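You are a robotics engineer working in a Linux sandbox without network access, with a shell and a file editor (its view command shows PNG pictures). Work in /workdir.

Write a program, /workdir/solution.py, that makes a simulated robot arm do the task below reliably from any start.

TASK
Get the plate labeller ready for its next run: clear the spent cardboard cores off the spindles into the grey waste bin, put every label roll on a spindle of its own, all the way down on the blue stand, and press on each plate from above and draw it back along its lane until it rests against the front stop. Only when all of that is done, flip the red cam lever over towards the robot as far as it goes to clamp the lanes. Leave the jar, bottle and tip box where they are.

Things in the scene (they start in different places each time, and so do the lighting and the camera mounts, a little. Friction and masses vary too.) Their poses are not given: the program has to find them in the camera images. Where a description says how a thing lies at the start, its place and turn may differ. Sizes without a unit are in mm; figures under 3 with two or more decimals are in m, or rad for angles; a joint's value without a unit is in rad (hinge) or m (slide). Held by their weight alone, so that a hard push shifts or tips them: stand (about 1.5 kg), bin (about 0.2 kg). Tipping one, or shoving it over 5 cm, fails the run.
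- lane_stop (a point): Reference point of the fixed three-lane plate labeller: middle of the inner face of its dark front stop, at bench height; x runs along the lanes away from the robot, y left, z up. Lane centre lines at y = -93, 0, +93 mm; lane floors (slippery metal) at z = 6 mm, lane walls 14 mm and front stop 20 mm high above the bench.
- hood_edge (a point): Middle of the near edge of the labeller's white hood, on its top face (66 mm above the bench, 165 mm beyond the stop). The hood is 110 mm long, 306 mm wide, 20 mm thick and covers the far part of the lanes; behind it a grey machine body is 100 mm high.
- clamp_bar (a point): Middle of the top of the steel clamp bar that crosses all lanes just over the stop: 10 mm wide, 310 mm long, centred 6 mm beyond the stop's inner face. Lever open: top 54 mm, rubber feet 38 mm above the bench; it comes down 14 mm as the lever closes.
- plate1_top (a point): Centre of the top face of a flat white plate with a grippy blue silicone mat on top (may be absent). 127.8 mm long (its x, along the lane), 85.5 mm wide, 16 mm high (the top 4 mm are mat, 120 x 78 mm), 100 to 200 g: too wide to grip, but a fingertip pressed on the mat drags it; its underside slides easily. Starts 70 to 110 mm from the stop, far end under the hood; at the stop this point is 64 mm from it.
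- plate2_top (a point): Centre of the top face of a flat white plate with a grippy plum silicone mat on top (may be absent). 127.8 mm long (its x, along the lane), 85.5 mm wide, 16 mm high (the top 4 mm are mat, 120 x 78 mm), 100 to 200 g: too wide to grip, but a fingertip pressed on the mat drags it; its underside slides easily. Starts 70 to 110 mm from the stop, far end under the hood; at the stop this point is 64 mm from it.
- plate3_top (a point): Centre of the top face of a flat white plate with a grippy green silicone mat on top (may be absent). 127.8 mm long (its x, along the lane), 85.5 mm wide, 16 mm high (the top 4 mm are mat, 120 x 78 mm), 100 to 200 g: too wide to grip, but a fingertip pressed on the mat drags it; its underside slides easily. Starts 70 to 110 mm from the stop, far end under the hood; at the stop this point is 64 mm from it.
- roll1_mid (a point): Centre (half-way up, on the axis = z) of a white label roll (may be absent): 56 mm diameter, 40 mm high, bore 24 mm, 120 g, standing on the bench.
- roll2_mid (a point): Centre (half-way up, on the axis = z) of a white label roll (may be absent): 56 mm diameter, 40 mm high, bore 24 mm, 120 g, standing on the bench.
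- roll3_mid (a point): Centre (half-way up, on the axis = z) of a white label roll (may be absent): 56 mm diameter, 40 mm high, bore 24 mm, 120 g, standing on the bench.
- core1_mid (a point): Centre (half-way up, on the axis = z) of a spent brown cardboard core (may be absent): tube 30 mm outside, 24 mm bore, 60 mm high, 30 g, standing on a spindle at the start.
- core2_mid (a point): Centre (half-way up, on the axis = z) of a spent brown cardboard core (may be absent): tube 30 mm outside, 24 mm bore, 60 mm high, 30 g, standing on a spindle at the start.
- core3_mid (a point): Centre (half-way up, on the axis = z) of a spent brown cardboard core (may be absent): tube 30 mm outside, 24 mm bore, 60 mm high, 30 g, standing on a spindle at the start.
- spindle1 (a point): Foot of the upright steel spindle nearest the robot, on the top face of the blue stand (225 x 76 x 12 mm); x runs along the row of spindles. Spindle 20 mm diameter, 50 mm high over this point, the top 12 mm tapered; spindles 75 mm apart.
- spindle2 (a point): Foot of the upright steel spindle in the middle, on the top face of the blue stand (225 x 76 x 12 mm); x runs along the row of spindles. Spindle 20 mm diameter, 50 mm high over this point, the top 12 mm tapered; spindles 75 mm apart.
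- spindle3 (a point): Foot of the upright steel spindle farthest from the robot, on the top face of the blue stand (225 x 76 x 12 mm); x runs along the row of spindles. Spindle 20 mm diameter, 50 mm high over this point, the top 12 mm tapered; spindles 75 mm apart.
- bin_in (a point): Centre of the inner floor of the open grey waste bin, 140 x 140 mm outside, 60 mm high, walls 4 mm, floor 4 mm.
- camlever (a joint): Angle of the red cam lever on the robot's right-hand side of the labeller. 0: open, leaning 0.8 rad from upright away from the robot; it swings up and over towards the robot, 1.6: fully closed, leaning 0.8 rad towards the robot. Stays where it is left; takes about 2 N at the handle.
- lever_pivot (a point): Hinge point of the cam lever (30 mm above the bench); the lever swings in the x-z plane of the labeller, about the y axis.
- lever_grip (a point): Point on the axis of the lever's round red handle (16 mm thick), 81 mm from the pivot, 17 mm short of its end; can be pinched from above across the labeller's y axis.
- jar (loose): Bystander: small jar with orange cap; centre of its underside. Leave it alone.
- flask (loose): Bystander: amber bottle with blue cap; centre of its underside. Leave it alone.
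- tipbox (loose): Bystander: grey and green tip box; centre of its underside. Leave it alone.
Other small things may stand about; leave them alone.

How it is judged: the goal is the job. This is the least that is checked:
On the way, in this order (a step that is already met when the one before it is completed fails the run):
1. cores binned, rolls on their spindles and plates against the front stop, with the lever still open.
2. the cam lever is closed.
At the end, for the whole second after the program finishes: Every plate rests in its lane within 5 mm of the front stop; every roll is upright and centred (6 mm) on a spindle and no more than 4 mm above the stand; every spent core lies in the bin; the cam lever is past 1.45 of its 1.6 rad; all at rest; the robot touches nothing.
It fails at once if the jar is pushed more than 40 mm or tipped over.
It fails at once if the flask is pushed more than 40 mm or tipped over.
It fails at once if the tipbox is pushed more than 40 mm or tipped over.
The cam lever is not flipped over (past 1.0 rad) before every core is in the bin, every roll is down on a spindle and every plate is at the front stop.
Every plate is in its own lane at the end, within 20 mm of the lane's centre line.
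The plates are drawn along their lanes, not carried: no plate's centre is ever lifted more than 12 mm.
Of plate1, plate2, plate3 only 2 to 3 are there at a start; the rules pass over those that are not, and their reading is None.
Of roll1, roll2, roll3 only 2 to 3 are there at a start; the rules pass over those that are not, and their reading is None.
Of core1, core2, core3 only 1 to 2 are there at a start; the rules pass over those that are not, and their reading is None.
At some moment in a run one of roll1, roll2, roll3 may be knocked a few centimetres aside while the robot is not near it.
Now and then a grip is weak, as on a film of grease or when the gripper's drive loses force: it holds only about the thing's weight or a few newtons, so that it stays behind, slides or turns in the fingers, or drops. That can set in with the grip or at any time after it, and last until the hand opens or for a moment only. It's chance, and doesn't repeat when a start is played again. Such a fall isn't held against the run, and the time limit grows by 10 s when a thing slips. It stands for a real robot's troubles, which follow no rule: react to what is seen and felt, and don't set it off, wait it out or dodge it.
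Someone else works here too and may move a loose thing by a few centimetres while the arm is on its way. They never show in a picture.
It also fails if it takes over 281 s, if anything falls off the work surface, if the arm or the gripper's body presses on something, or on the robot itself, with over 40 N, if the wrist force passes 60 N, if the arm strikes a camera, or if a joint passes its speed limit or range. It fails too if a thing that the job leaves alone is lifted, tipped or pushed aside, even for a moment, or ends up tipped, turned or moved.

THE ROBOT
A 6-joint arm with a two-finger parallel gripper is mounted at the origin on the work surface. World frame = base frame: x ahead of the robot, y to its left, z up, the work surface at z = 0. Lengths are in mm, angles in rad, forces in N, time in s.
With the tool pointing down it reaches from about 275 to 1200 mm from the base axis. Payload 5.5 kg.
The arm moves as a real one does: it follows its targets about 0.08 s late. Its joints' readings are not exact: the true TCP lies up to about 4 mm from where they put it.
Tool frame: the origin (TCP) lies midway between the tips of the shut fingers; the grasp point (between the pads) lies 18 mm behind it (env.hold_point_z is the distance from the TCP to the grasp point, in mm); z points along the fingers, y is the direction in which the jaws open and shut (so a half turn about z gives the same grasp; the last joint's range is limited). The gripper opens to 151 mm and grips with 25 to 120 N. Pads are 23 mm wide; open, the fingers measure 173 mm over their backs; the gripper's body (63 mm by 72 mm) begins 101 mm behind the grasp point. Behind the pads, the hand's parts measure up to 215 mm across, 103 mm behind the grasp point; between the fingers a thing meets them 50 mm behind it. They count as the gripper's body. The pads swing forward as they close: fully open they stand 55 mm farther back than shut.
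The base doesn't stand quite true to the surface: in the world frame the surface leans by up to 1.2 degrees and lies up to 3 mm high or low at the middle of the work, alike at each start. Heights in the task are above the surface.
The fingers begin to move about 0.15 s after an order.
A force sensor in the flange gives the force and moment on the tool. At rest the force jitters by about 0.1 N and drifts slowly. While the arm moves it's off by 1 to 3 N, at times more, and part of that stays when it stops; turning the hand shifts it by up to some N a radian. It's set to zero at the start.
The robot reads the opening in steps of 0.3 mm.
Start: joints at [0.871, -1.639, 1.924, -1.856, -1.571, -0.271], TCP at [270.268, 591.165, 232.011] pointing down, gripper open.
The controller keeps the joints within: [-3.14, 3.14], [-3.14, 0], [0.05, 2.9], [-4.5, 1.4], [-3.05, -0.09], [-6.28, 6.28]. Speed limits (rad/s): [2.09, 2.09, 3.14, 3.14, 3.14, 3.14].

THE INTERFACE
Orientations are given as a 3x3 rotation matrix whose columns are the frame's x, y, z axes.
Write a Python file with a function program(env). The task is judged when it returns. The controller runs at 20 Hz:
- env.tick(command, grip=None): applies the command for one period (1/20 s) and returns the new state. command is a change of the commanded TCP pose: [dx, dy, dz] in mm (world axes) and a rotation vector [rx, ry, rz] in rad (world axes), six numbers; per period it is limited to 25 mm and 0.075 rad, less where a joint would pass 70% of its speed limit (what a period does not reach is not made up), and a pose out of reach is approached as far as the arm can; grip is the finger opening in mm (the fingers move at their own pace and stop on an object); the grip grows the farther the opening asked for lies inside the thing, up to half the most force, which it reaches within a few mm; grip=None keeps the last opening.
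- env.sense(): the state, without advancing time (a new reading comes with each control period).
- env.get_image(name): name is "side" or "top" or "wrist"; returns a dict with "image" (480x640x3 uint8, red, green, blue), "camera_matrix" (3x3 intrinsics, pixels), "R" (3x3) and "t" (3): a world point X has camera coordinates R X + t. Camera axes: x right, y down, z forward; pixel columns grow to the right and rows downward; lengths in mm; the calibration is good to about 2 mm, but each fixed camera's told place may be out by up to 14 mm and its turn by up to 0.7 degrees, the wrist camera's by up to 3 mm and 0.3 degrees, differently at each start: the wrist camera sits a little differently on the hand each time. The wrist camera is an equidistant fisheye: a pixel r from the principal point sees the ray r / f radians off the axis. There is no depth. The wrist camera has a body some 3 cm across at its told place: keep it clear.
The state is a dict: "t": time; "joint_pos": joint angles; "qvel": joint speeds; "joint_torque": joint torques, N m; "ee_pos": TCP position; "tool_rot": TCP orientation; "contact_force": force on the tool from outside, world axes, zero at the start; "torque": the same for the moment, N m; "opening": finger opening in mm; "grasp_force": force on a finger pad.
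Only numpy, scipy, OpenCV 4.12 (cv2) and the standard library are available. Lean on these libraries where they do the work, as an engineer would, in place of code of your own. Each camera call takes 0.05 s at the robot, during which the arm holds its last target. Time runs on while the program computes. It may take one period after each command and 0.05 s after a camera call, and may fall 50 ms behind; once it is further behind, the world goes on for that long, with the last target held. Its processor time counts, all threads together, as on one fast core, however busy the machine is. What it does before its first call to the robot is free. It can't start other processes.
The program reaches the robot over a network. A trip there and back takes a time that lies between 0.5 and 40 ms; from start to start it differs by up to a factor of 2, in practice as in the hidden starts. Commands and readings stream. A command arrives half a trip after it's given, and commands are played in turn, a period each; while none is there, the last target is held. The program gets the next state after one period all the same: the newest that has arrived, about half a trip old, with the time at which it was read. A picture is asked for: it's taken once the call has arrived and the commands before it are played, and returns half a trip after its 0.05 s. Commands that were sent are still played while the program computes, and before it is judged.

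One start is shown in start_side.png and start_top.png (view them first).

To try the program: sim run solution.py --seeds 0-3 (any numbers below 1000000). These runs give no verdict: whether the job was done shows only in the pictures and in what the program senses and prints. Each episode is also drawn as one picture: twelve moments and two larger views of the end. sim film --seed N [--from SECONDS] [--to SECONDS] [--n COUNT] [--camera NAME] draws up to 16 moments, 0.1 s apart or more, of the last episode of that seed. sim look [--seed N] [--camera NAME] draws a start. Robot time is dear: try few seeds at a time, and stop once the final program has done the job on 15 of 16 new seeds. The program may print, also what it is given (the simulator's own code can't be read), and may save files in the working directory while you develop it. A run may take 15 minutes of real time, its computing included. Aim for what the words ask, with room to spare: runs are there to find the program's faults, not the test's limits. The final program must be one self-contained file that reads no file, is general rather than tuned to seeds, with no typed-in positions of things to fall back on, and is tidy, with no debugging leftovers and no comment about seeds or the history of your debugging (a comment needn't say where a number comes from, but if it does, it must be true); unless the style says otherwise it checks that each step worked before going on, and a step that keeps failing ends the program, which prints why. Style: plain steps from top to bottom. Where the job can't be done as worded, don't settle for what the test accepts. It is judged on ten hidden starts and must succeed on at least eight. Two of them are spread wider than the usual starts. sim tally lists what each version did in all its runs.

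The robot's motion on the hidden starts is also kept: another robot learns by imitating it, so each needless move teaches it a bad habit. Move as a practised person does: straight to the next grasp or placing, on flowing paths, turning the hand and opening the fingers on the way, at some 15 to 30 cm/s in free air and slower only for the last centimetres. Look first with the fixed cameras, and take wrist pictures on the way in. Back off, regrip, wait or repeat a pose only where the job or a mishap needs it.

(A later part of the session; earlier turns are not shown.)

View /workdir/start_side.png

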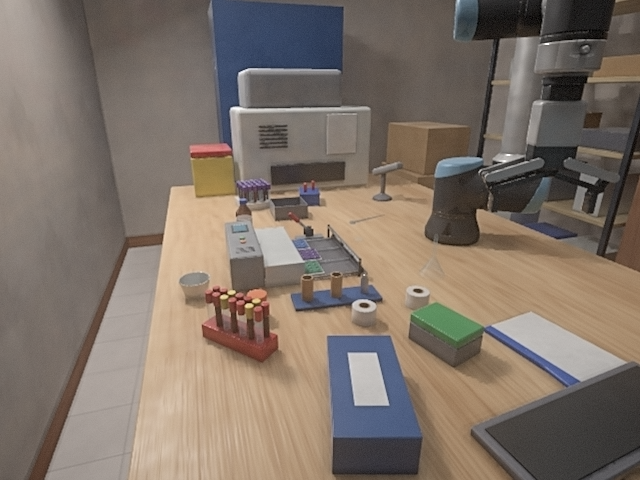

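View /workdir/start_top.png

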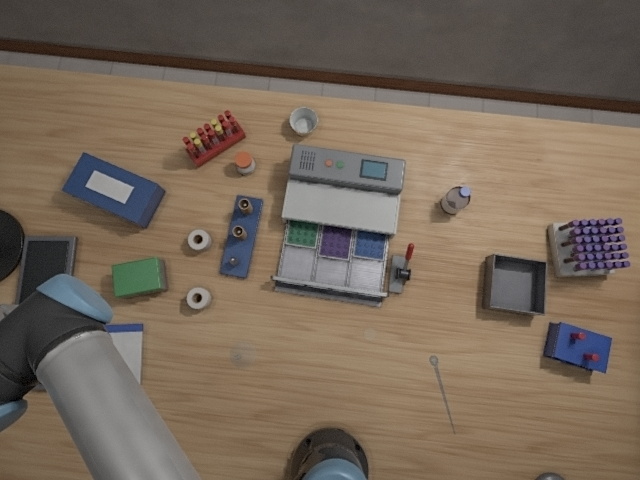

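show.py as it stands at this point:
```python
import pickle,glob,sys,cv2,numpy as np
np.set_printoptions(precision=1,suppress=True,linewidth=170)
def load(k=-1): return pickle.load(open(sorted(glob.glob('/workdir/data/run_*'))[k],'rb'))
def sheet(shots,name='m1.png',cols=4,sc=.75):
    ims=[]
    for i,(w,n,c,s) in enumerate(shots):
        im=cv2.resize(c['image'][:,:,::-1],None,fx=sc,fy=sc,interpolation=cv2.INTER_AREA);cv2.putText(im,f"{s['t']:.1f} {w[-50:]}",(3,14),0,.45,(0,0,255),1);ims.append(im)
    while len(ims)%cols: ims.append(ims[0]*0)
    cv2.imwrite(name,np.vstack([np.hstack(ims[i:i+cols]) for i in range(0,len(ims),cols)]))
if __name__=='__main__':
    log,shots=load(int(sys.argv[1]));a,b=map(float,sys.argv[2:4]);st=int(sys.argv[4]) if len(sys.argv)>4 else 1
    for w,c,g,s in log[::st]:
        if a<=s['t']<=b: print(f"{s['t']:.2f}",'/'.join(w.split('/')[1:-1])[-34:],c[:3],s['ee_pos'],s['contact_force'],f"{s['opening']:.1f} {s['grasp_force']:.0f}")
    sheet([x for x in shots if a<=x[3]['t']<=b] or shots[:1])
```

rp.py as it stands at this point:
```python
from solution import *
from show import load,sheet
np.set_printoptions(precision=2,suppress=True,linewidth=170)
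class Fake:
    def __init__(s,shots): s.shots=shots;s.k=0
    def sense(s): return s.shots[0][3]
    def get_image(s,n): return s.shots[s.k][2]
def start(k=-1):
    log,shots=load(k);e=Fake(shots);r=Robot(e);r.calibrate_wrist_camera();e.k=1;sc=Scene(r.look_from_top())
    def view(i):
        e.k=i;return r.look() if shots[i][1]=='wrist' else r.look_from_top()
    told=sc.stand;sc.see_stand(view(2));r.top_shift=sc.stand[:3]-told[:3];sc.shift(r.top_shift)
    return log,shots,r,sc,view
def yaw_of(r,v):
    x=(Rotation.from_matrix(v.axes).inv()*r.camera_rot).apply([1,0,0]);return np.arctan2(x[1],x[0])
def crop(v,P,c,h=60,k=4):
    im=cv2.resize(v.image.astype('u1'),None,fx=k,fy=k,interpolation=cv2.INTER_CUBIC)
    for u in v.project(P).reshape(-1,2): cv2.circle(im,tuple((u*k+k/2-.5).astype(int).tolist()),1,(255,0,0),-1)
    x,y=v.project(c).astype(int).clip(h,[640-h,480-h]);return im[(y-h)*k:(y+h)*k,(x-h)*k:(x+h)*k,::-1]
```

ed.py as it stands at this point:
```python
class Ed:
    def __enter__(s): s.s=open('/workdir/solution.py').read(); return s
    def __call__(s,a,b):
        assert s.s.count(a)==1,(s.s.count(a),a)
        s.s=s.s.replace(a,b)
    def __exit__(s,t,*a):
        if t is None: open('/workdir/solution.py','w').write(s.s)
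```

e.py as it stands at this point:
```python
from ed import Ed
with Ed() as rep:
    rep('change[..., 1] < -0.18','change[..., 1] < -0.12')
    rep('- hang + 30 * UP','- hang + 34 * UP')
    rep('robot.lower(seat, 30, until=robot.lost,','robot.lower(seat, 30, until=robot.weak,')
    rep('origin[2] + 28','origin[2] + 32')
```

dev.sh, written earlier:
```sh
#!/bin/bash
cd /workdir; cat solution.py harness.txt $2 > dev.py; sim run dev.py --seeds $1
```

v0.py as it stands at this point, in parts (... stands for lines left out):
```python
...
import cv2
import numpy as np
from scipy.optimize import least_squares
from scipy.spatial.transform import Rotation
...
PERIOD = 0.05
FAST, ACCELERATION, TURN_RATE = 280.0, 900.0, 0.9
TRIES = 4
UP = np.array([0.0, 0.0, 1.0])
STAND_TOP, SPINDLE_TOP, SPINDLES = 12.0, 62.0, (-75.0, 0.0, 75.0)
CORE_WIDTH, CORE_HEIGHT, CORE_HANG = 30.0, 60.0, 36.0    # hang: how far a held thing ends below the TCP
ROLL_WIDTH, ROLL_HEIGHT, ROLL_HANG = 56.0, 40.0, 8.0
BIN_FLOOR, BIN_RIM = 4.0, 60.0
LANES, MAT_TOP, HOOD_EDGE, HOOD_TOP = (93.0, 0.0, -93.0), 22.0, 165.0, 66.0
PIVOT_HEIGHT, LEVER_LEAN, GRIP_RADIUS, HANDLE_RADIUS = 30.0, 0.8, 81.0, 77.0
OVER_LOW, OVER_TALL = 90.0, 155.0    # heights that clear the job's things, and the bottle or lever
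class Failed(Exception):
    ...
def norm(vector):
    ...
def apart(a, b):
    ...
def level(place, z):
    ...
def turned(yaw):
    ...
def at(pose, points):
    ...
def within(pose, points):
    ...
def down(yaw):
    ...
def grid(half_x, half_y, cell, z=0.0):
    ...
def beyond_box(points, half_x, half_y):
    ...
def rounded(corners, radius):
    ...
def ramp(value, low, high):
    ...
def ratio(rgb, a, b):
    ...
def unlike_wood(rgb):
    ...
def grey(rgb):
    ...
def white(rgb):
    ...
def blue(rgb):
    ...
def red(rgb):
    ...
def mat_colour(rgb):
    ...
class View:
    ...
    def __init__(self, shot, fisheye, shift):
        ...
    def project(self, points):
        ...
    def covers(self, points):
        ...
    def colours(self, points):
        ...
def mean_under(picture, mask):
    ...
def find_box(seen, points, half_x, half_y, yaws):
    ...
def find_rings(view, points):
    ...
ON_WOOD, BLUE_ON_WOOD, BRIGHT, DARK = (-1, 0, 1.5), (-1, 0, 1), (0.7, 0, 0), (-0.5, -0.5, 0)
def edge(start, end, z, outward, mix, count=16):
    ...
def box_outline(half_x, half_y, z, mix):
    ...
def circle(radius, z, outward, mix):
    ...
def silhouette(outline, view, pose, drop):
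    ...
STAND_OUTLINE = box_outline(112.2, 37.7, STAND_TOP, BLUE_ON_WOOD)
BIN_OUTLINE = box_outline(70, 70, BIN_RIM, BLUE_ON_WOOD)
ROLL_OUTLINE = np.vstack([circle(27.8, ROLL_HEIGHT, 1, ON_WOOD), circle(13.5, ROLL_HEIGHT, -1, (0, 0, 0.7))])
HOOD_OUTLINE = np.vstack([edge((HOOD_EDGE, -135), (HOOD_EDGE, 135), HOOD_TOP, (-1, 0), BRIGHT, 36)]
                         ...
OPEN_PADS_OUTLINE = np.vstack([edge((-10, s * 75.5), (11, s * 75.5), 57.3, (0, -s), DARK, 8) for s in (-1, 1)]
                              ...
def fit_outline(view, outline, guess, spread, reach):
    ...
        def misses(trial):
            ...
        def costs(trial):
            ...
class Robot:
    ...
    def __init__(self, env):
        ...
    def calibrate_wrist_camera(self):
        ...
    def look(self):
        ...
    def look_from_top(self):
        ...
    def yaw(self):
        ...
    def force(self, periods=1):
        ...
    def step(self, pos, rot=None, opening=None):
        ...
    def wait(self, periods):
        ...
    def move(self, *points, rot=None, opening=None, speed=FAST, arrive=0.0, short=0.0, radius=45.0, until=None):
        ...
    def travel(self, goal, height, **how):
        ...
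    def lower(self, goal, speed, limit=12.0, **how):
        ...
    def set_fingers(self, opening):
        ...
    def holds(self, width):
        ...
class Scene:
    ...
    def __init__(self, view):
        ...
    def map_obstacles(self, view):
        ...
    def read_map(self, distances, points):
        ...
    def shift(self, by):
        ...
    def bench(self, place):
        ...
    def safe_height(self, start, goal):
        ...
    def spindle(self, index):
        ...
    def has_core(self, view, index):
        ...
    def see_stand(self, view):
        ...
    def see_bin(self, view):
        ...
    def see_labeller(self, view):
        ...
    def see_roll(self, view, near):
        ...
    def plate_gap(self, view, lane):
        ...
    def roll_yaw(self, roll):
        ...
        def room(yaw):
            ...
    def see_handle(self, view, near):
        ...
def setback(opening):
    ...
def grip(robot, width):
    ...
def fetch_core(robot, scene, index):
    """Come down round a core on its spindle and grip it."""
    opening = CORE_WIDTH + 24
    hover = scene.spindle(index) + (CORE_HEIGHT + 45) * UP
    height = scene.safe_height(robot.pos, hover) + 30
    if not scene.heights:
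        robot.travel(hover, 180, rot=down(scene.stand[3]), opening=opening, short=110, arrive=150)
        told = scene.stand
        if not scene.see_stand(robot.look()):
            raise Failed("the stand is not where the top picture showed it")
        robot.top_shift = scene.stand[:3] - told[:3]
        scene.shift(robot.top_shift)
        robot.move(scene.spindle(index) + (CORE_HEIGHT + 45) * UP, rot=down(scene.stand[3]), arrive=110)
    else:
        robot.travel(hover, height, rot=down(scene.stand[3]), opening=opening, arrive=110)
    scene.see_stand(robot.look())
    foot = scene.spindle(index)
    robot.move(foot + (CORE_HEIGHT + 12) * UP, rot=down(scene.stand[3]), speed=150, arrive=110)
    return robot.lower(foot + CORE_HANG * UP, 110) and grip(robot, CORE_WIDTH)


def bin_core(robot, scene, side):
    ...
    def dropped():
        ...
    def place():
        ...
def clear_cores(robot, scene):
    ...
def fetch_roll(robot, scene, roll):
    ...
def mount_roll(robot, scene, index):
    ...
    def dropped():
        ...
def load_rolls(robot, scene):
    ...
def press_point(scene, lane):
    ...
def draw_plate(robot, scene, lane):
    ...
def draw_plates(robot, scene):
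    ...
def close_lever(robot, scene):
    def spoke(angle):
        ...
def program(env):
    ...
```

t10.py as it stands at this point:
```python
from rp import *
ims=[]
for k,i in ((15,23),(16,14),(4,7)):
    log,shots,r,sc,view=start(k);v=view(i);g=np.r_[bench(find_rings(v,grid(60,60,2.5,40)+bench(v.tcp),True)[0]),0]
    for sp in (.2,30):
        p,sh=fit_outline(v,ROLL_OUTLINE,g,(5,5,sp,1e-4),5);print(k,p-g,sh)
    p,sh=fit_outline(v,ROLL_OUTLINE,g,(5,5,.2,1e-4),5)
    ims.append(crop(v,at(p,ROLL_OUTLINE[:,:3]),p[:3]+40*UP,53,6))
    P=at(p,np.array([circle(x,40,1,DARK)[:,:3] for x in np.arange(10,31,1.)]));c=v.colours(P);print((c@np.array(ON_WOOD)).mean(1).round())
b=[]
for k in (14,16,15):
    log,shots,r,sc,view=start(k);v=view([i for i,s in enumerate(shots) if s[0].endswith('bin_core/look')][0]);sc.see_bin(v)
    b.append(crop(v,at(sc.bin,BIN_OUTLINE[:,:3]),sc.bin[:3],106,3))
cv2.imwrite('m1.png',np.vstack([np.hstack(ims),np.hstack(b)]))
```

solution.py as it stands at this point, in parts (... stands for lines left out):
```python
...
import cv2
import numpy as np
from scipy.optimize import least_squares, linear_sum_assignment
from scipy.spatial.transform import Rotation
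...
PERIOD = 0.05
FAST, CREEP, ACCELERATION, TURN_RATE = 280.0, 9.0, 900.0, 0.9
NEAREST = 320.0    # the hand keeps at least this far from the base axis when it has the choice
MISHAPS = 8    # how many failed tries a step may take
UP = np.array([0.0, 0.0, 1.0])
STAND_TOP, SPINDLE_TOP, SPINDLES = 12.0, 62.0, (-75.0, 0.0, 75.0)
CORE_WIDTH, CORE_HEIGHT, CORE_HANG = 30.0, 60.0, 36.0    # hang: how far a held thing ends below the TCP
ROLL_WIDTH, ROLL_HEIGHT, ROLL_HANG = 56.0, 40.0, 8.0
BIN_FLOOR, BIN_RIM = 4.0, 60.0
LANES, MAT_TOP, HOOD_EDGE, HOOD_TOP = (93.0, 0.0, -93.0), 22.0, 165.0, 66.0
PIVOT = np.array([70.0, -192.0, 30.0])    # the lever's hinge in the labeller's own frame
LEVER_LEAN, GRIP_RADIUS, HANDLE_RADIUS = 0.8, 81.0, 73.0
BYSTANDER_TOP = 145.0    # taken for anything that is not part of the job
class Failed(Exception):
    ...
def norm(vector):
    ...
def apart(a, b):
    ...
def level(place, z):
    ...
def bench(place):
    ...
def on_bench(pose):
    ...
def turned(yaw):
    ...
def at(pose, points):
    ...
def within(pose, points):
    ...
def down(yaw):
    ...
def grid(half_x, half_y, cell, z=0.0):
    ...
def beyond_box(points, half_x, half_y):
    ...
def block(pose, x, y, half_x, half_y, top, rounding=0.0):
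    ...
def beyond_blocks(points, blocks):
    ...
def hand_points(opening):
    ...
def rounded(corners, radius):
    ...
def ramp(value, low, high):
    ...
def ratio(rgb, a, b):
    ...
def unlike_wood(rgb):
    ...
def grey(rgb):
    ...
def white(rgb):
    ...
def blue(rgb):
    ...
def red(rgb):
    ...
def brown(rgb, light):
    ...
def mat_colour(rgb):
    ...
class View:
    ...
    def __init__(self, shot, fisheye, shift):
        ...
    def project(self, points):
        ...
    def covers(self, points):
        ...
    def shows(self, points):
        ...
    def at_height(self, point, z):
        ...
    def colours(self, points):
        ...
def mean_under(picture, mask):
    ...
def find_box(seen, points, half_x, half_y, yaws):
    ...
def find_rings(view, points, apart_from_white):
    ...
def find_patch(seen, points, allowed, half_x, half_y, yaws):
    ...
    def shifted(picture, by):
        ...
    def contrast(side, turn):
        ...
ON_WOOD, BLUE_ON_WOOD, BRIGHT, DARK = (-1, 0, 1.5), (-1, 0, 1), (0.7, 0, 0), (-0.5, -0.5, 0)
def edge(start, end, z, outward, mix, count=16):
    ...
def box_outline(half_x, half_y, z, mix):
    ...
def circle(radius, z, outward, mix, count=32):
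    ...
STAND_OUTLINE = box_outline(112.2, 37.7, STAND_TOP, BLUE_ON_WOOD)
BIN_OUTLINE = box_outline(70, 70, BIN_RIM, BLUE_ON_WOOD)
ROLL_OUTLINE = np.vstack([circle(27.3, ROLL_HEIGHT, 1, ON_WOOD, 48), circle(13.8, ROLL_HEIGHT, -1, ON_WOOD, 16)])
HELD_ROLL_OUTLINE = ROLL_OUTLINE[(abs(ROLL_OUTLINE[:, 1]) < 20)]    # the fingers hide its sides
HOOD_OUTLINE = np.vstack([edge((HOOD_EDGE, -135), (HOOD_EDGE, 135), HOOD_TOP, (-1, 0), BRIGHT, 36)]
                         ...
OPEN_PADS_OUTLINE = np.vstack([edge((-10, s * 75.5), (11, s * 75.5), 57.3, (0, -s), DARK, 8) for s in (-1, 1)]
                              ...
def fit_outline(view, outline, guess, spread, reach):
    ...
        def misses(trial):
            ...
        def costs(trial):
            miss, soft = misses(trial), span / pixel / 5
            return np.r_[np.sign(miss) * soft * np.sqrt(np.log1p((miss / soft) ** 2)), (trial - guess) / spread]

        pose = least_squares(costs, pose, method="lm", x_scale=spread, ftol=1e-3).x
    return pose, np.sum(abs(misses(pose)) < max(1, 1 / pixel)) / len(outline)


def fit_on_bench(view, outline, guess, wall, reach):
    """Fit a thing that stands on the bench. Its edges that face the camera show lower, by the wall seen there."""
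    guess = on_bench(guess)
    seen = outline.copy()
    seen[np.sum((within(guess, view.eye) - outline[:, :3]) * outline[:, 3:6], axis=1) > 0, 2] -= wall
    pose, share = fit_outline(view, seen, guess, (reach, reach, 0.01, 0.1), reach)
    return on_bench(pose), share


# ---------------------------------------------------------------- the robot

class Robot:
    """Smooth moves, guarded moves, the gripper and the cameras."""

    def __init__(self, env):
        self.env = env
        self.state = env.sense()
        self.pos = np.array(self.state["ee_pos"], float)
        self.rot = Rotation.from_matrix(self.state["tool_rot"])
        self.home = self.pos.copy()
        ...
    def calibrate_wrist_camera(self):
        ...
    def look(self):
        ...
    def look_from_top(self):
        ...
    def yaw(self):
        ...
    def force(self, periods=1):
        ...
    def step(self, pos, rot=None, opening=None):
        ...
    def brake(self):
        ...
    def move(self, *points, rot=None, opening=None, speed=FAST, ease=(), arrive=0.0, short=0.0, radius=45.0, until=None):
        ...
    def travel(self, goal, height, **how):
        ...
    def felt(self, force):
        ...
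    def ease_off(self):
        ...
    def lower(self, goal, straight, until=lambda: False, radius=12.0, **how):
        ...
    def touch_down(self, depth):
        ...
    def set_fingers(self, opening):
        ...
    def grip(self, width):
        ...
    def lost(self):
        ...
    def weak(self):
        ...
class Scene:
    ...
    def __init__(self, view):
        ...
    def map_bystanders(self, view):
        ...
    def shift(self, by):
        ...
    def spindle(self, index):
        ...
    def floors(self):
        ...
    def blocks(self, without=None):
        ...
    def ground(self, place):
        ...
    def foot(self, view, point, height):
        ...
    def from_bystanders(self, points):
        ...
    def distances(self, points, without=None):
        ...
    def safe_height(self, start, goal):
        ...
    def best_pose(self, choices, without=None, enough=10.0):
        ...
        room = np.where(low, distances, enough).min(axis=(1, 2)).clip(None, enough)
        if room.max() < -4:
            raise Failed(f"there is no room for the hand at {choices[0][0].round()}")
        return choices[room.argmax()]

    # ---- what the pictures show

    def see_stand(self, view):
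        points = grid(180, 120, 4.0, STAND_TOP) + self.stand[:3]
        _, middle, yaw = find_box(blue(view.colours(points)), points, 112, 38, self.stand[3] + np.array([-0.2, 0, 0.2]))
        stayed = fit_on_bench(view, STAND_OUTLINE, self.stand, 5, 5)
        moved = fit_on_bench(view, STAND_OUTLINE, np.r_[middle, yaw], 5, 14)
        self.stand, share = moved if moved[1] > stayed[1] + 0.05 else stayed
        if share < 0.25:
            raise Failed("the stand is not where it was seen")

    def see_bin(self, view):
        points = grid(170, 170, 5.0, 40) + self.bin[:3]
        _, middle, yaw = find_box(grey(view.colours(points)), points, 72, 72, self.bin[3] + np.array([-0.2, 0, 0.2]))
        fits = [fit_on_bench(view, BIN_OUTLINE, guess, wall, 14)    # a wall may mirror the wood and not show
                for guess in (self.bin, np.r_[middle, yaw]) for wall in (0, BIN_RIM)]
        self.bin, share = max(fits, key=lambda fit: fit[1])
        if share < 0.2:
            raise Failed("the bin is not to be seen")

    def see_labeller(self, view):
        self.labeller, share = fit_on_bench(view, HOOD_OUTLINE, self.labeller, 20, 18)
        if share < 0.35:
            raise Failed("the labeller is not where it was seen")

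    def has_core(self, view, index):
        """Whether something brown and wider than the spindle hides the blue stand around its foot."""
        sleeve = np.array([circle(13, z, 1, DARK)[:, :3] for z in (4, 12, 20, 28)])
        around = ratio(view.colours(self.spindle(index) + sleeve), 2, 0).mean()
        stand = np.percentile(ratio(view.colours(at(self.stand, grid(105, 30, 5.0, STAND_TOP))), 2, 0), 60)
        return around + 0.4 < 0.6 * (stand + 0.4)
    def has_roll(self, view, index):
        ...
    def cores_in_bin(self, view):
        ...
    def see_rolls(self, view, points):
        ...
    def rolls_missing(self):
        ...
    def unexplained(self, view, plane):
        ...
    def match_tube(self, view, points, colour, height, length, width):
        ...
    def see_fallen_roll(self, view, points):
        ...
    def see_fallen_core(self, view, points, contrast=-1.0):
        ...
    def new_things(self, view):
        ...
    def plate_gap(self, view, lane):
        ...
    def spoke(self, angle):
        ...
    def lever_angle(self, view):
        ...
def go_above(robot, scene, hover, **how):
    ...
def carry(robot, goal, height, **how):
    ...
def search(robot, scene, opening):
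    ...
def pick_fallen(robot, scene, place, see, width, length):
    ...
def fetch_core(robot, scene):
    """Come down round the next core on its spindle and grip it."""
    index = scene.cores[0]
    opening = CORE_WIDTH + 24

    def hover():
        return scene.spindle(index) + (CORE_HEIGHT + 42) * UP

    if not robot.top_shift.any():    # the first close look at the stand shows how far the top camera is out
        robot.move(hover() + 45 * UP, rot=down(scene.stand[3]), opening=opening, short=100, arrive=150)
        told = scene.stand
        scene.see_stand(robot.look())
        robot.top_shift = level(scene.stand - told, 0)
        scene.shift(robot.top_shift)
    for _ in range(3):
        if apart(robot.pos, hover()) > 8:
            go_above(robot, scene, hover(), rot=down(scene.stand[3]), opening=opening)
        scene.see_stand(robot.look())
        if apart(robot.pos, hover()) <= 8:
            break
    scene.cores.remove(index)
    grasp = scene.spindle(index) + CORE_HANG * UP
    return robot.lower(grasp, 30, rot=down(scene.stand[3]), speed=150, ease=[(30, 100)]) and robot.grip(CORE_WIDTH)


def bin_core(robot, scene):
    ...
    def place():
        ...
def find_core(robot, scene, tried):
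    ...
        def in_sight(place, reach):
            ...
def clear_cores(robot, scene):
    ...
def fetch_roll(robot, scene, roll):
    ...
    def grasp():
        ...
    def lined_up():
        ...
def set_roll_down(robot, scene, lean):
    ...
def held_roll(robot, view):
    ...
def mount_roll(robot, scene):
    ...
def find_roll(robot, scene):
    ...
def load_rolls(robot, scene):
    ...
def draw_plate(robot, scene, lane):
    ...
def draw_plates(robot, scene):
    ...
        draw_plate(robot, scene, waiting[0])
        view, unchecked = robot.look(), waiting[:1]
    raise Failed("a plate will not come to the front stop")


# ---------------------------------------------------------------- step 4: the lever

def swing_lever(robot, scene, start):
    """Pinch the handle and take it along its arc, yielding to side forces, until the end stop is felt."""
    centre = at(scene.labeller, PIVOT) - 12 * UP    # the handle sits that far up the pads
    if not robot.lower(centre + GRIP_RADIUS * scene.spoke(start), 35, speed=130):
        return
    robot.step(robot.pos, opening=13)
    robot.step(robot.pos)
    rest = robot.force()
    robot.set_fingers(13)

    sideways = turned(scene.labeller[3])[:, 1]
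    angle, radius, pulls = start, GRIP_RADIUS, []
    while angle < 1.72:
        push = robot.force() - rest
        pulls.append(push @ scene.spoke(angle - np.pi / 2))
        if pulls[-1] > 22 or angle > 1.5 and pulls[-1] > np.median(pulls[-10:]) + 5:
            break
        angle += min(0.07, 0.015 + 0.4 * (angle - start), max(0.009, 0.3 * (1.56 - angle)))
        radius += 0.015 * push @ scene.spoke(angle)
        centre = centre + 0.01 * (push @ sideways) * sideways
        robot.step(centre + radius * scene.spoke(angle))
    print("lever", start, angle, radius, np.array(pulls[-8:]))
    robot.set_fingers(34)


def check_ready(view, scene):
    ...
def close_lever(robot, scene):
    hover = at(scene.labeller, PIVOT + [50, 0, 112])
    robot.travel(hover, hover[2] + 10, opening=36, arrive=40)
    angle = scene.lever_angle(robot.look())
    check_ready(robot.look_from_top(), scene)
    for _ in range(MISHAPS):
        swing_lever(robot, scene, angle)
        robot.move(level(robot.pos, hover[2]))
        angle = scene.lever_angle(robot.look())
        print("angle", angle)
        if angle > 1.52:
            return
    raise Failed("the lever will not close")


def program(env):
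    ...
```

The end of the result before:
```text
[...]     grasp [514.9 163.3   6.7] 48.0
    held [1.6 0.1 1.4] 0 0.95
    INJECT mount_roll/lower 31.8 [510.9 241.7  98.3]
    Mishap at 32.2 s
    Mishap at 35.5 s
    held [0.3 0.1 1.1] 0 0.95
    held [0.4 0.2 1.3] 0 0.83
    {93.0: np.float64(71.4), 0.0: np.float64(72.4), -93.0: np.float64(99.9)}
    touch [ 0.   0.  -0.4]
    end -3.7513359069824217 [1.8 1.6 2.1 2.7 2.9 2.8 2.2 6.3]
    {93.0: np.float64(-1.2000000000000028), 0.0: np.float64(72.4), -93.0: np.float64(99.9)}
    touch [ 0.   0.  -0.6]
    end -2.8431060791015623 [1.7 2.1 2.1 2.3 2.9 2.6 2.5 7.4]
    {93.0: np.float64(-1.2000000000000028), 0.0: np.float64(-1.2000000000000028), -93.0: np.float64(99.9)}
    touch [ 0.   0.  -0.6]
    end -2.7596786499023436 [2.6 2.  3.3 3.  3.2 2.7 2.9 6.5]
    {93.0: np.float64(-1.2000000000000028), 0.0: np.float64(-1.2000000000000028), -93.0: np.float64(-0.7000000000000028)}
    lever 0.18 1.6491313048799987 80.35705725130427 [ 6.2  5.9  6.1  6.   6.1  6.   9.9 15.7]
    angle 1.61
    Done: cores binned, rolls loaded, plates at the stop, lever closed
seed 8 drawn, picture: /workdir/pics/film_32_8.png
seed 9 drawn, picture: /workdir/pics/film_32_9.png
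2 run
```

```bash
cd /workdir && python3 -c "
from show import *
l,s=load(-2);print(l[-1][3]['t'])
sheet([x for x in s if 30<x[3]['t']],'m1.png',3,1)"
```

View /workdir/m1.png

```text
36.3333
```

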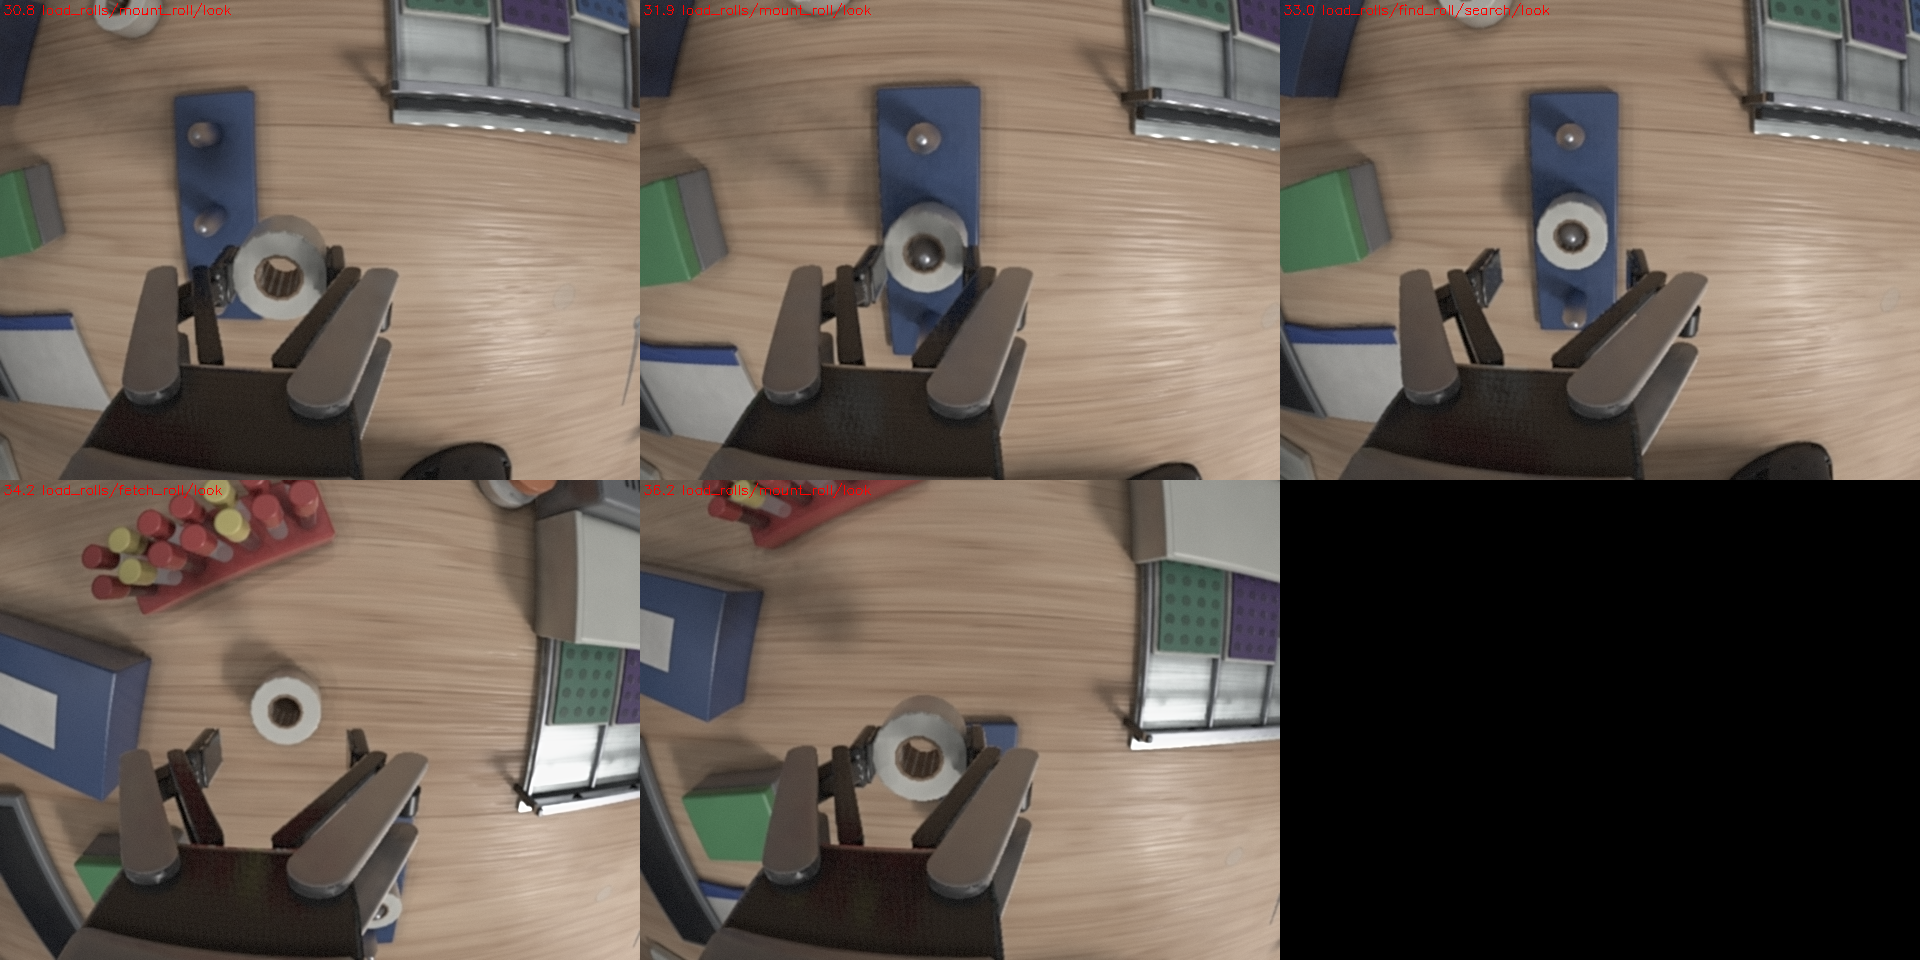

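```bash
cd /workdir && cat > t22.py <<'E'
from rp import *
import glob
for k in range(len(glob.glob('data/run_*'))):
    if len(load(k)[1])<8 or k<3: continue
    log,shots,r,sc,view=start(k);ref=sc.stand.copy();o=[];last=''
    for i,s in enumerate(shots):
        if s[0].endswith('fetch_core/look') or s[0].endswith('mount_roll/look') and not shots[i-1][0].endswith('mount_roll/look'):
            v=view(i);p,sh=fit_on_bench(v,STAND_OUTLINE,ref,5,5);vis=v.shows(at(ref,STAND_OUTLINE[:,:3]))
            q,sh2=fit_on_bench(v,STAND_OUTLINE[vis],ref,5,5) if vis.sum()>5 else (ref,0)
            d=within(ref,p[:3]);e=within(ref,q[:3])
            o.append(f"{s[0].split('/')[-2][0]} {sh:.2f} ({d[0]:.1f} {d[1]:.1f} {75*(p[3]-ref[3]):.1f}) v{vis.mean():.2f} {sh2:.2f} ({e[0]:.1f} {e[1]:.1f} {75*(q[3]-ref[3]):.1f})")
    print(k,*o[1:7],sep='\n   ')
E
python3 t22.py
```

```text
3
   f 0.45 (-4.5 -0.5 -0.5) v0.69 0.64 (-4.2 -0.6 -0.5)
   f 0.27 (-0.0 -0.2 -0.5) v0.31 0.20 (-0.0 -0.1 -0.5)
   m 0.39 (0.0 -1.0 -0.2) v0.69 0.61 (-0.1 -0.9 -0.2)
   m 0.45 (-4.8 -0.9 -0.4) v0.75 0.60 (-4.8 -0.9 -0.4)
   m 0.42 (-6.1 -0.7 -0.4) v0.75 0.54 (-5.9 -0.7 -0.4)
   m 0.42 (-5.6 -0.9 -0.3) v0.75 0.56 (-5.6 -0.9 -0.3)
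4
   f 0.44 (-5.5 -0.6 -0.3) v0.69 0.66 (-4.3 -0.6 -0.3)
   f 0.27 (-0.0 -0.3 -0.3) v0.31 0.20 (-0.0 -0.1 -0.4)
   m 0.36 (0.0 -0.9 -0.1) v0.69 0.52 (0.0 -0.9 -0.1)
   m 0.41 (0.0 -0.2 -0.3) v0.62 0.57 (0.0 -0.1 -0.3)
   m 0.25 (0.0 0.0 -0.1) v0.41 0.38 (0.0 0.1 -0.1)
5
   f 0.83 (-1.0 -0.6 -0.2) v0.75 1.00 (-1.2 -0.7 -0.1)
   f 0.78 (-1.0 -0.7 0.0) v0.72 1.00 (-1.2 -0.6 -0.1)
   f 0.75 (-0.2 -0.3 -0.0) v0.56 1.00 (-0.3 -0.3 0.0)
   m 0.72 (-0.6 -1.1 -0.2) v0.75 0.94 (-0.7 -1.1 0.0)
   m 0.62 (0.4 0.5 -0.1) v0.56 1.00 (0.5 0.5 -0.1)
   m 0.53 (0.8 0.7 -0.1) v0.47 1.00 (0.9 0.5 0.1)
6
   f 0.77 (-0.8 0.3 -0.1) v0.75 1.00 (-0.9 0.3 -0.1)
   m 0.69 (-0.6 0.7 -0.2) v0.75 0.96 (-0.7 0.7 -0.1)
   m 0.67 (-0.2 0.6 0.1) v0.69 0.95 (-0.2 0.7 -0.0)
   m 0.52 (1.1 1.4 -0.2) v0.41 1.00 (1.1 1.2 0.0)
9
   f 0.78 (-0.9 -0.6 -0.0) v0.75 1.00 (-1.1 -0.5 -0.1)
   f 0.78 (-0.3 -0.4 -0.1) v0.56 1.00 (-0.4 -0.2 -0.1)
   m 0.77 (-0.5 -0.9 -0.1) v0.75 0.96 (-0.6 -0.9 0.1)
   m 0.62 (-0.7 0.4 -0.1) v0.56 1.00 (-0.7 0.4 -0.2)
   m 0.56 (-0.4 0.6 -0.2) v0.47 0.97 (-0.4 0.6 -0.3)
10
   f 0.77 (-1.0 0.4 -0.1) v0.75 1.00 (-1.2 0.3 -0.1)
   m 0.69 (-0.5 0.6 -0.4) v0.75 0.88 (-0.7 0.6 -0.1)
   m 0.66 (-0.4 0.6 -0.0) v0.69 0.95 (-0.4 0.6 -0.0)
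   m 0.53 (-0.5 1.4 -0.1) v0.41 1.00 (-0.5 1.1 0.1)
15
   f 0.94 (-0.6 -0.5 -0.2) v0.75 1.00 (-1.0 -0.4 -0.2)
   f 0.81 (-0.3 -0.2 -0.3) v0.56 1.00 (-0.4 -0.2 -0.3)
   m 0.72 (0.5 -0.9 -0.3) v0.73 0.96 (0.4 -0.9 -0.3)
   m 0.66 (0.3 0.0 0.0) v0.66 1.00 (0.3 0.0 0.0)
16
   f 0.89 (-0.6 -0.2 -0.1) v0.75 1.00 (-0.7 -0.2 -0.0)
   m 0.62 (0.9 -0.3 0.1) v0.97 0.65 (0.9 -0.3 0.1)
   m 0.62 (1.2 -0.4 0.1) v0.83 0.75 (1.2 -0.4 0.1)
   m 0.66 (-1.0 0.5 0.2) v0.66 0.95 (-1.0 0.5 0.0)
   m 0.48 (0.1 0.5 0.5) v0.50 0.91 (0.3 1.3 -0.3)
17
   f 0.78 (0.1 -0.6 0.1) v0.56 1.00 (0.0 -0.6 0.0)
18
   f 0.91 (-0.4 -0.6 -0.1) v0.75 1.00 (-0.8 -0.5 -0.1)
   f 0.81 (-0.1 -0.4 -0.1) v0.56 1.00 (-0.2 -0.3 -0.2)
   m 0.70 (0.6 -0.8 -0.2) v0.72 0.98 (0.6 -0.8 -0.2)
   m 0.70 (-0.5 -0.1 0.0) v0.72 0.96 (-0.6 -0.1 -0.1)
19
   f 0.78 (0.1 -0.5 -0.1) v0.56 1.00 (0.1 -0.4 -0.2)
   f 0.58 (0.5 -0.5 0.0) v0.38 1.00 (0.4 -0.3 -0.1)
   m 0.69 (0.6 -0.9 -0.2) v0.75 0.92 (0.6 -0.9 -0.2)
   m 0.61 (0.0 0.5 0.0) v0.56 1.00 (0.0 0.1 0.1)
   m 0.59 (0.4 0.3 0.0) v0.47 1.00 (0.3 0.0 0.0)
20
   f 0.86 (0.1 0.2 0.0) v0.75 1.00 (-0.1 0.3 -0.0)
21
   f 0.86 (-1.1 0.4 0.0) v0.75 1.00 (-1.3 0.4 0.0)
   f 0.58 (-0.7 1.2 0.2) v0.41 1.00 (-0.5 0.7 0.6)
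   m 0.70 (0.2 1.2 0.0) v0.75 0.94 (0.2 1.2 0.0)
22
   f 0.86 (0.1 0.2 -0.2) v0.75 1.00 (-0.1 0.2 -0.1)
   f 0.58 (0.2 1.3 -0.1) v0.38 1.00 (0.2 1.6 -0.2)
   m 0.64 (0.6 0.9 -0.0) v0.56 0.97 (0.4 1.0 -0.3)
   m 0.14 (-0.4 -3.8 0.4) v0.00 0.00 (0.0 0.0 0.0)
23
   f 0.88 (-1.2 0.4 -0.0) v0.75 1.00 (-1.4 0.4 -0.0)
   f 0.58 (-1.0 1.1 0.3) v0.41 1.00 (-1.0 1.3 0.1)
   m 0.70 (0.1 1.1 -0.0) v0.75 0.94 (0.1 1.1 -0.0)
   m 0.66 (-0.8 0.4 0.2) v0.69 0.95 (-0.8 0.4 0.2)
```

```bash
cd /workdir && cat > e.py <<'E'
from ed import Ed
s=open('solution.py').read()
def between(a,b):
    i=s.index(a);return s[i:s.index(b,i)]
with Ed() as rep:
    rep(between('def fit_on_bench','# -------'),'''def fit_on_bench(view, outline, guess, wall, reach):
    """Fit a thing that stands on the bench by the part of its outline that is in sight.

    Its edges that face the camera show lower, by the wall seen there.
    """
    guess = on_bench(guess)
    seen = outline[view.shows(at(guess, outline[:, :3]))]
    if len(seen) < 0.3 * len(outline):
        return guess, 0.0
    seen[np.sum((within(guess, view.eye) - seen[:, :3]) * seen[:, 3:6], axis=1) > 0, 2] -= wall
    pose, share = fit_outline(view, seen, guess, (reach, reach, 0.01, 0.1), reach)
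    return on_bench(pose), share


''')
    rep(between('    def see_stand(','    def see_labeller'),'''    def see_stand(self, view):
        """Correct the stand's pose if the view shows it well; returns whether it does."""
        pose, share = fit_on_bench(view, STAND_OUTLINE, self.stand, 5, 5)
        if 0 < share < 0.85:
            points = grid(180, 120, 4.0, STAND_TOP) + self.stand[:3]
            _, middle, yaw = find_box(blue(view.colours(points)), points, 112, 38, self.stand[3] + np.array([-0.2, 0, 0.2]))
            moved = fit_on_bench(view, STAND_OUTLINE, np.r_[middle, yaw], 5, 14)
            pose, share = moved if moved[1] > share + 0.05 else (pose, share)
        if share > 0.55:
            self.stand = pose
        return share > 0.55

    def see_bin(self, view):
        """Correct the bin's pose if the view shows it well."""
        points = grid(170, 170, 5.0, 40) + self.bin[:3]
        _, middle, yaw = find_box(grey(view.colours(points)), points, 72, 72, self.bin[3] + np.array([-0.2, 0, 0.2]))
        fits = [fit_on_bench(view, BIN_OUTLINE, guess, wall, 14)    # a wall may mirror the wood and not show
                for guess in (self.bin, np.r_[middle, yaw]) for wall in (0, BIN_RIM)]
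        pose, share = max(fits, key=lambda fit: fit[1])
        if share > 0.35:
            self.bin = pose
        self.dbg = share

''')
    rep('''        scene.see_stand(robot.look())
        robot.top_shift =''','''        if not scene.see_stand(robot.look()):
            raise Failed("the stand is not where it was seen")
        robot.top_shift =''')
E
python3 e.py; cat > t23.py <<'E'
from rp import *
import glob
for k in range(5,len(glob.glob('data/run_*'))):
    if len(load(k)[1])<8: continue
    log,shots,r,sc,view=start(k);ref=sc.bin.copy();o=[f'top {sc.dbg:.2f} shift {r.top_shift.round()} first {fit_on_bench(view(2),STAND_OUTLINE,sc.stand,5,5)[1]:.2f}']
    for i,s in enumerate(shots):
        if s[0].endswith('bin_core/look'):
            v=view(i);sc.see_bin(v);o.append(f'{sc.dbg:.2f} v{v.shows(at(ref,BIN_OUTLINE[:,:3])).mean():.2f} {(sc.bin-ref)[[0,1,3]]}')
        if s[0].endswith('draw_plates/look') and not shots[i-1][0].endswith('draw_plates/look'):
            p,sh=fit_on_bench(view(i),HOOD_OUTLINE,sc.labeller,20,18);o.append(f'hood {sh:.2f} {(p-sc.labeller)[[0,1,3]]}')
    print(k,*o,sep=' | ')
E
python3 t23.py
```

```text
5 | top 0.84 shift [-1. 12.  0.] first 1.00 | 1.00 v0.50 [-7.85 -0.83 -0.  ] | 1.00 v0.69 [-1.23 -0.32 -0.01] | hood 0.90 [-1.7  -0.03 -0.  ]
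6 | top 0.78 shift [-12.  -3.   0.] first 0.81 | 1.00 v0.47 [-6.17  1.81 -0.  ] | hood 1.00 [-2.81 -0.12  0.01]
9 | top 0.86 shift [-1. 12.  0.] first 1.00 | 1.00 v0.47 [-8.51 -0.76 -0.01] | 1.00 v0.69 [-1.7  -0.45 -0.01] | hood 0.84 [-2.01 -0.13 -0.  ]
10 | top 0.78 shift [-12.  -3.   0.] first 0.78 | 1.00 v0.47 [ 1.25  1.51 -0.  ] | hood 0.99 [-2.84 -0.1   0.01]
15 | top 0.77 shift [5. 7. 0.] first 1.00 | 1.00 v0.47 [-1.68 -3.9  -0.  ] | 1.00 v0.70 [-1.94 -4.12 -0.  ]
16 | top 0.80 shift [1. 5. 0.] first 1.00 | 0.88 v0.50 [ 8.62 -8.57  0.01] | hood 0.95 [ 1.63 -2.2   0.01]
17 | top 0.83 shift [2. 5. 0.] first 1.00
18 | top 0.77 shift [5. 7. 0.] first 1.00 | 1.00 v0.48 [-1.55 -2.36 -0.  ] | 1.00 v0.67 [-1.74 -2.46 -0.  ] | hood 0.79 [-2.51 -1.1  -0.  ]
19 | top 0.83 shift [2. 5. 0.] first 1.00 | 0.97 v0.48 [-1.6  -4.58 -0.01] | 1.00 v0.67 [-1.74 -4.88 -0.01] | hood 0.82 [-2.65 -1.69  0.  ]
20 | top 0.92 shift [-3.  7.  0.] first 0.98
21 | top 1.00 shift [-13.  -3.   0.] first 1.00 | 0.68 v0.48 [ 5.37 -2.51  0.02] | 1.00 v0.66 [ 4.87 -2.1   0.01]
22 | top 0.92 shift [-3.  7.  0.] first 0.98 | 1.00 v0.47 [7.29 0.56 0.  ] | 1.00 v0.62 [6.24 1.03 0.  ]
23 | top 1.00 shift [-13.  -3.   0.] first 1.00 | 0.71 v0.48 [ 4.83 -2.87  0.01] | 0.98 v0.66 [ 4.67 -2.29  0.01] | hood 0.94 [-0.26 -1.98  0.01]
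```

```bash
cd /workdir && cat > e.py <<'E'
from ed import Ed
s=open('solution.py').read()
def between(a,b):
    i=s.index(a);return s[i:s.index(b,i)]
with Ed() as rep:
    rep('        self.dbg = share\n','')
    rep(between('    if not robot.top_shift.any():    # the first','    scene.cores.remove'),'''    def look_at_stand():
        told = scene.stand
        if scene.see_stand(robot.look()) and not robot.top_shift.any():    # this shows how far the top camera is out
            robot.top_shift = level(scene.stand - told, 0)
            scene.shift(robot.top_shift)

    if not robot.top_shift.any():
        robot.move(hover() + 45 * UP, rot=down(scene.stand[3]), opening=opening, short=100, arrive=150)
        look_at_stand()
    for _ in range(3):
        if apart(robot.pos, hover()) > 8:
            go_above(robot, scene, hover(), rot=down(scene.stand[3]), opening=opening)
        look_at_stand()
        if apart(robot.pos, hover()) <= 8:
            break
    if not robot.top_shift.any():
        raise Failed("the stand is not where it was seen")
''')
E
python3 e.py; cat > f3.txt <<'E'
TRIGGERS = [('swing_lever', lambda p, t: p[2] > 93)]
E
cat faults.txt f3.txt > fx.txt; sed -i "s/st\['grasp_force'\] > 30/st['grasp_force'] > 12/" fx.txt; ./dev.sh 10-13 fx.txt
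```

```text
seed 10: ran (55.21 s, 1.67 s of it while the program computed)
  peaks (forces smoothed over 0.04 s; joint_speed as a share of its limit): {'wrist_N': 25.86, 'joint_speed': 0.3}; upsets: ['roll2 knocked at 28.9 s']
  printed:
    held [ 0.3  0.  -0. ] 0 0.83
    held [ 0.2 -0.1 -0.4] 0 0.81
    held [ 0.4 -0.   0.6] 0 0.98
    held [ 0.7 -0.1  1.2] 0 0.71
    held [-0.  0. -0.] 0 0.93
    held [0.1 0.1 0.1] 0 0.76
    {93.0: np.float64(93.9), 0.0: np.float64(87.9), -93.0: np.float64(91.9)}
    touch [ 0.   0.  -0.6]
    end -3.6261947631835936 [2.7 3.3 3.2 2.1 3.6 3.8 3.6 7.4]
    {93.0: np.float64(-0.7000000000000028), 0.0: np.float64(87.9), -93.0: np.float64(91.9)}
    touch [ 0.   0.  -0.6]
    end -3.6428802490234373 [2.1 2.6 2.6 3.1 2.8 2.7 3.2 7.1]
    {93.0: np.float64(-0.7000000000000028), 0.0: np.float64(-0.7000000000000028), -93.0: np.float64(91.9)}
    touch [ 0.   0.  -0.5]
    end -2.8931625366210936 [3.1 2.5 2.7 2.5 3.2 3.1 3.6 6.4]
    {93.0: np.float64(-0.7000000000000028), 0.0: np.float64(-0.7000000000000028), -93.0: np.float64(-0.7000000000000028)}
    INJECT swing_lever 47.3 [ 538.4 -290.7   94.2]
    lever 0.21 1.724785953415998 80.91384869842668 [0.9 0.6 0.6 0.8 0.9 1.  1.  1.5]
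    angle 0.8200000000000001
    lever 0.8200000000000001 1.6774329734159985 83.08957325761014 [ 6.3  6.8  6.7  6.5  6.1  6.3  8.3 16.1]
    angle 1.62
    Done: cores binned, rolls loaded, plates at the stop, lever closed
seed 11: ran (39.08 s, 1.55 s of it while the program computed)
  peaks (forces smoothed over 0.04 s; joint_speed as a share of its limit): {'wrist_N': 15.7, 'joint_speed': 0.33}; upsets: ['roll3 knocked at 30.0 s']
  printed:
    held [-0.4  0.  -0.4] 0 0.86
    held [-0.1 -0.1  0. ] 0 0.88
    held [-0.2 -0.3  0.2] 0 0.86
    held [ 0.1 -0.2  1. ] 0 0.76
    {0.0: np.float64(109.9), -93.0: np.float64(77.9)}
    touch [ 0.   0.  -0.5]
    end -2.3592269897460936 [2.2 2.5 2.9 2.4 3.4 3.6 3.5 8.7]
    {0.0: np.float64(-0.20000000000000284), -93.0: np.float64(77.9)}
    touch [ 0.   0.  -0.5]
    end -2.8931625366210936 [3.2 2.4 1.8 2.7 2.8 2.7 3.4 6.6]
    {0.0: np.float64(-0.20000000000000284), -93.0: np.float64(-0.20000000000000284)}
    Stopped: a roll is off its spindle, so the lever stays open
seed 12: ran (57.77 s, 2.14 s of it while the program computed)
  peaks (forces smoothed over 0.04 s; joint_speed as a share of its limit): {'wrist_N': 21.55, 'joint_speed': 0.35}; upsets: ['roll1 knocked at 15.7 s']
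  printed:
    held [ 0.9 -0.2  1. ] 0 0.86
    held [ 1.2 -0.4  1.9] 0 0.88
    held [-0.  -0.1 -0.5] 0 0.93
    held [ 0.7 -0.3  1.5] 0 0.9
    held [ 0.9 -0.4  1.4] 0 0.93
    held [ 0.5 -0.3  0.2] 0 0.93
    {93.0: np.float64(74.9), 0.0: np.float64(106.9), -93.0: np.float64(84.4)}
    touch [ 0.   0.  -0.5]
    end -4.359226989746094 [2.1 1.9 2.4 1.9 1.7 2.4 2.7 6.7]
    {93.0: np.float64(-1.2000000000000028), 0.0: np.float64(106.9), -93.0: np.float64(84.4)}
    touch [ 0.   0.  -0.5]
    end -3.7596786499023436 [2.6 1.4 2.5 2.9 2.1 2.9 3.1 6.8]
    {93.0: np.float64(-1.2000000000000028), 0.0: np.float64(-1.7000000000000028), -93.0: np.float64(84.4)}
    touch [ 0.   0.  -0.5]
    end -3.9599044799804686 [2.3 3.1 2.1 2.  3.5 2.9 2.6 7.1]
    {93.0: np.float64(-1.2000000000000028), 0.0: np.float64(-1.7000000000000028), -93.0: np.float64(-1.2000000000000028)}
    INJECT swing_lever 49.8 [ 578.3 -181.7   93.8]
    lever 0.23 1.7271389334159981 80.93483600871757 [0.5 1.  1.2 0.9 0.8 0.7 0.8 0.7]
    angle 0.77
    lever 0.77 1.6617859534159987 82.40182161899452 [ 5.4  5.7  5.8  5.5  5.8  5.9  6.1 12.7]
    angle 1.6300000000000001
    Done: cores binned, rolls loaded, plates at the stop, lever closed
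seed 13: ran (49.15 s, 3.15 s of it while the program computed)
  peaks (forces smoothed over 0.04 s; joint_speed as a share of its limit): {'wrist_N': 25.6, 'joint_speed': 0.36}; upsets: ['roll1 was moved 32 mm at 8.0 s']
  printed:
    held [ 0.8 -0.2  1.2] 0 0.93
    held [ 1.1 -0.3  2.5] 0 0.9
    held [-0.1 -0.1  0.2] 0 0.98
    held [ 0.2 -0.2  0.9] 0 0.83
    held [ 0.4 -0.3 -4.3] 0 0.88
    held [ 0.8 -0.4 -3.2] 0 0.79
    {93.0: np.float64(74.4), 0.0: np.float64(106.9), -93.0: np.float64(74.4)}
    touch [ 0.   0.  -0.5]
    end -3.4259689331054686 [1.6 1.6 2.4 2.  2.7 2.8 3.1 5.9]
    {93.0: np.float64(-1.7000000000000028), 0.0: np.float64(106.9), -93.0: np.float64(74.4)}
    touch [ 0.   0.  -0.6]
    end -3.6845939636230467 [2.5 2.6 1.6 2.  2.  2.7 3.3 9.2]
    {93.0: np.float64(-1.7000000000000028), 0.0: np.float64(-1.2000000000000028), -93.0: np.float64(74.4)}
    touch [ 0.   0.  -0.6]
    end -3.5761383056640623 [1.5 1.8 2.3 2.2 1.6 1.9 4.2 6.1]
    {93.0: np.float64(-1.7000000000000028), 0.0: np.float64(-1.2000000000000028), -93.0: np.float64(-0.7000000000000028)}
    INJECT swing_lever 41.0 [ 546.  -244.9   94.2]
    lever 0.12 1.722432973415998 80.76962041160955 [ 0.1 -0.4 -0.2  0.1 -0.  -0.5 -0.1  0.1]
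    angle 0.77
    lever 0.77 1.6617859534159987 82.428289475076 [ 6.   6.2  5.7  6.1  6.3  6.2 10.6 16.4]
    angle 1.61
    Done: cores binned, rolls loaded, plates at the stop, lever closed
seed 10 drawn, picture: /workdir/pics/film_36_10.png
seed 11 drawn, picture: /workdir/pics/film_36_11.png
seed 12 drawn, picture: /workdir/pics/film_36_12.png
seed 13 drawn, picture: /workdir/pics/film_36_13.png
4 run
```

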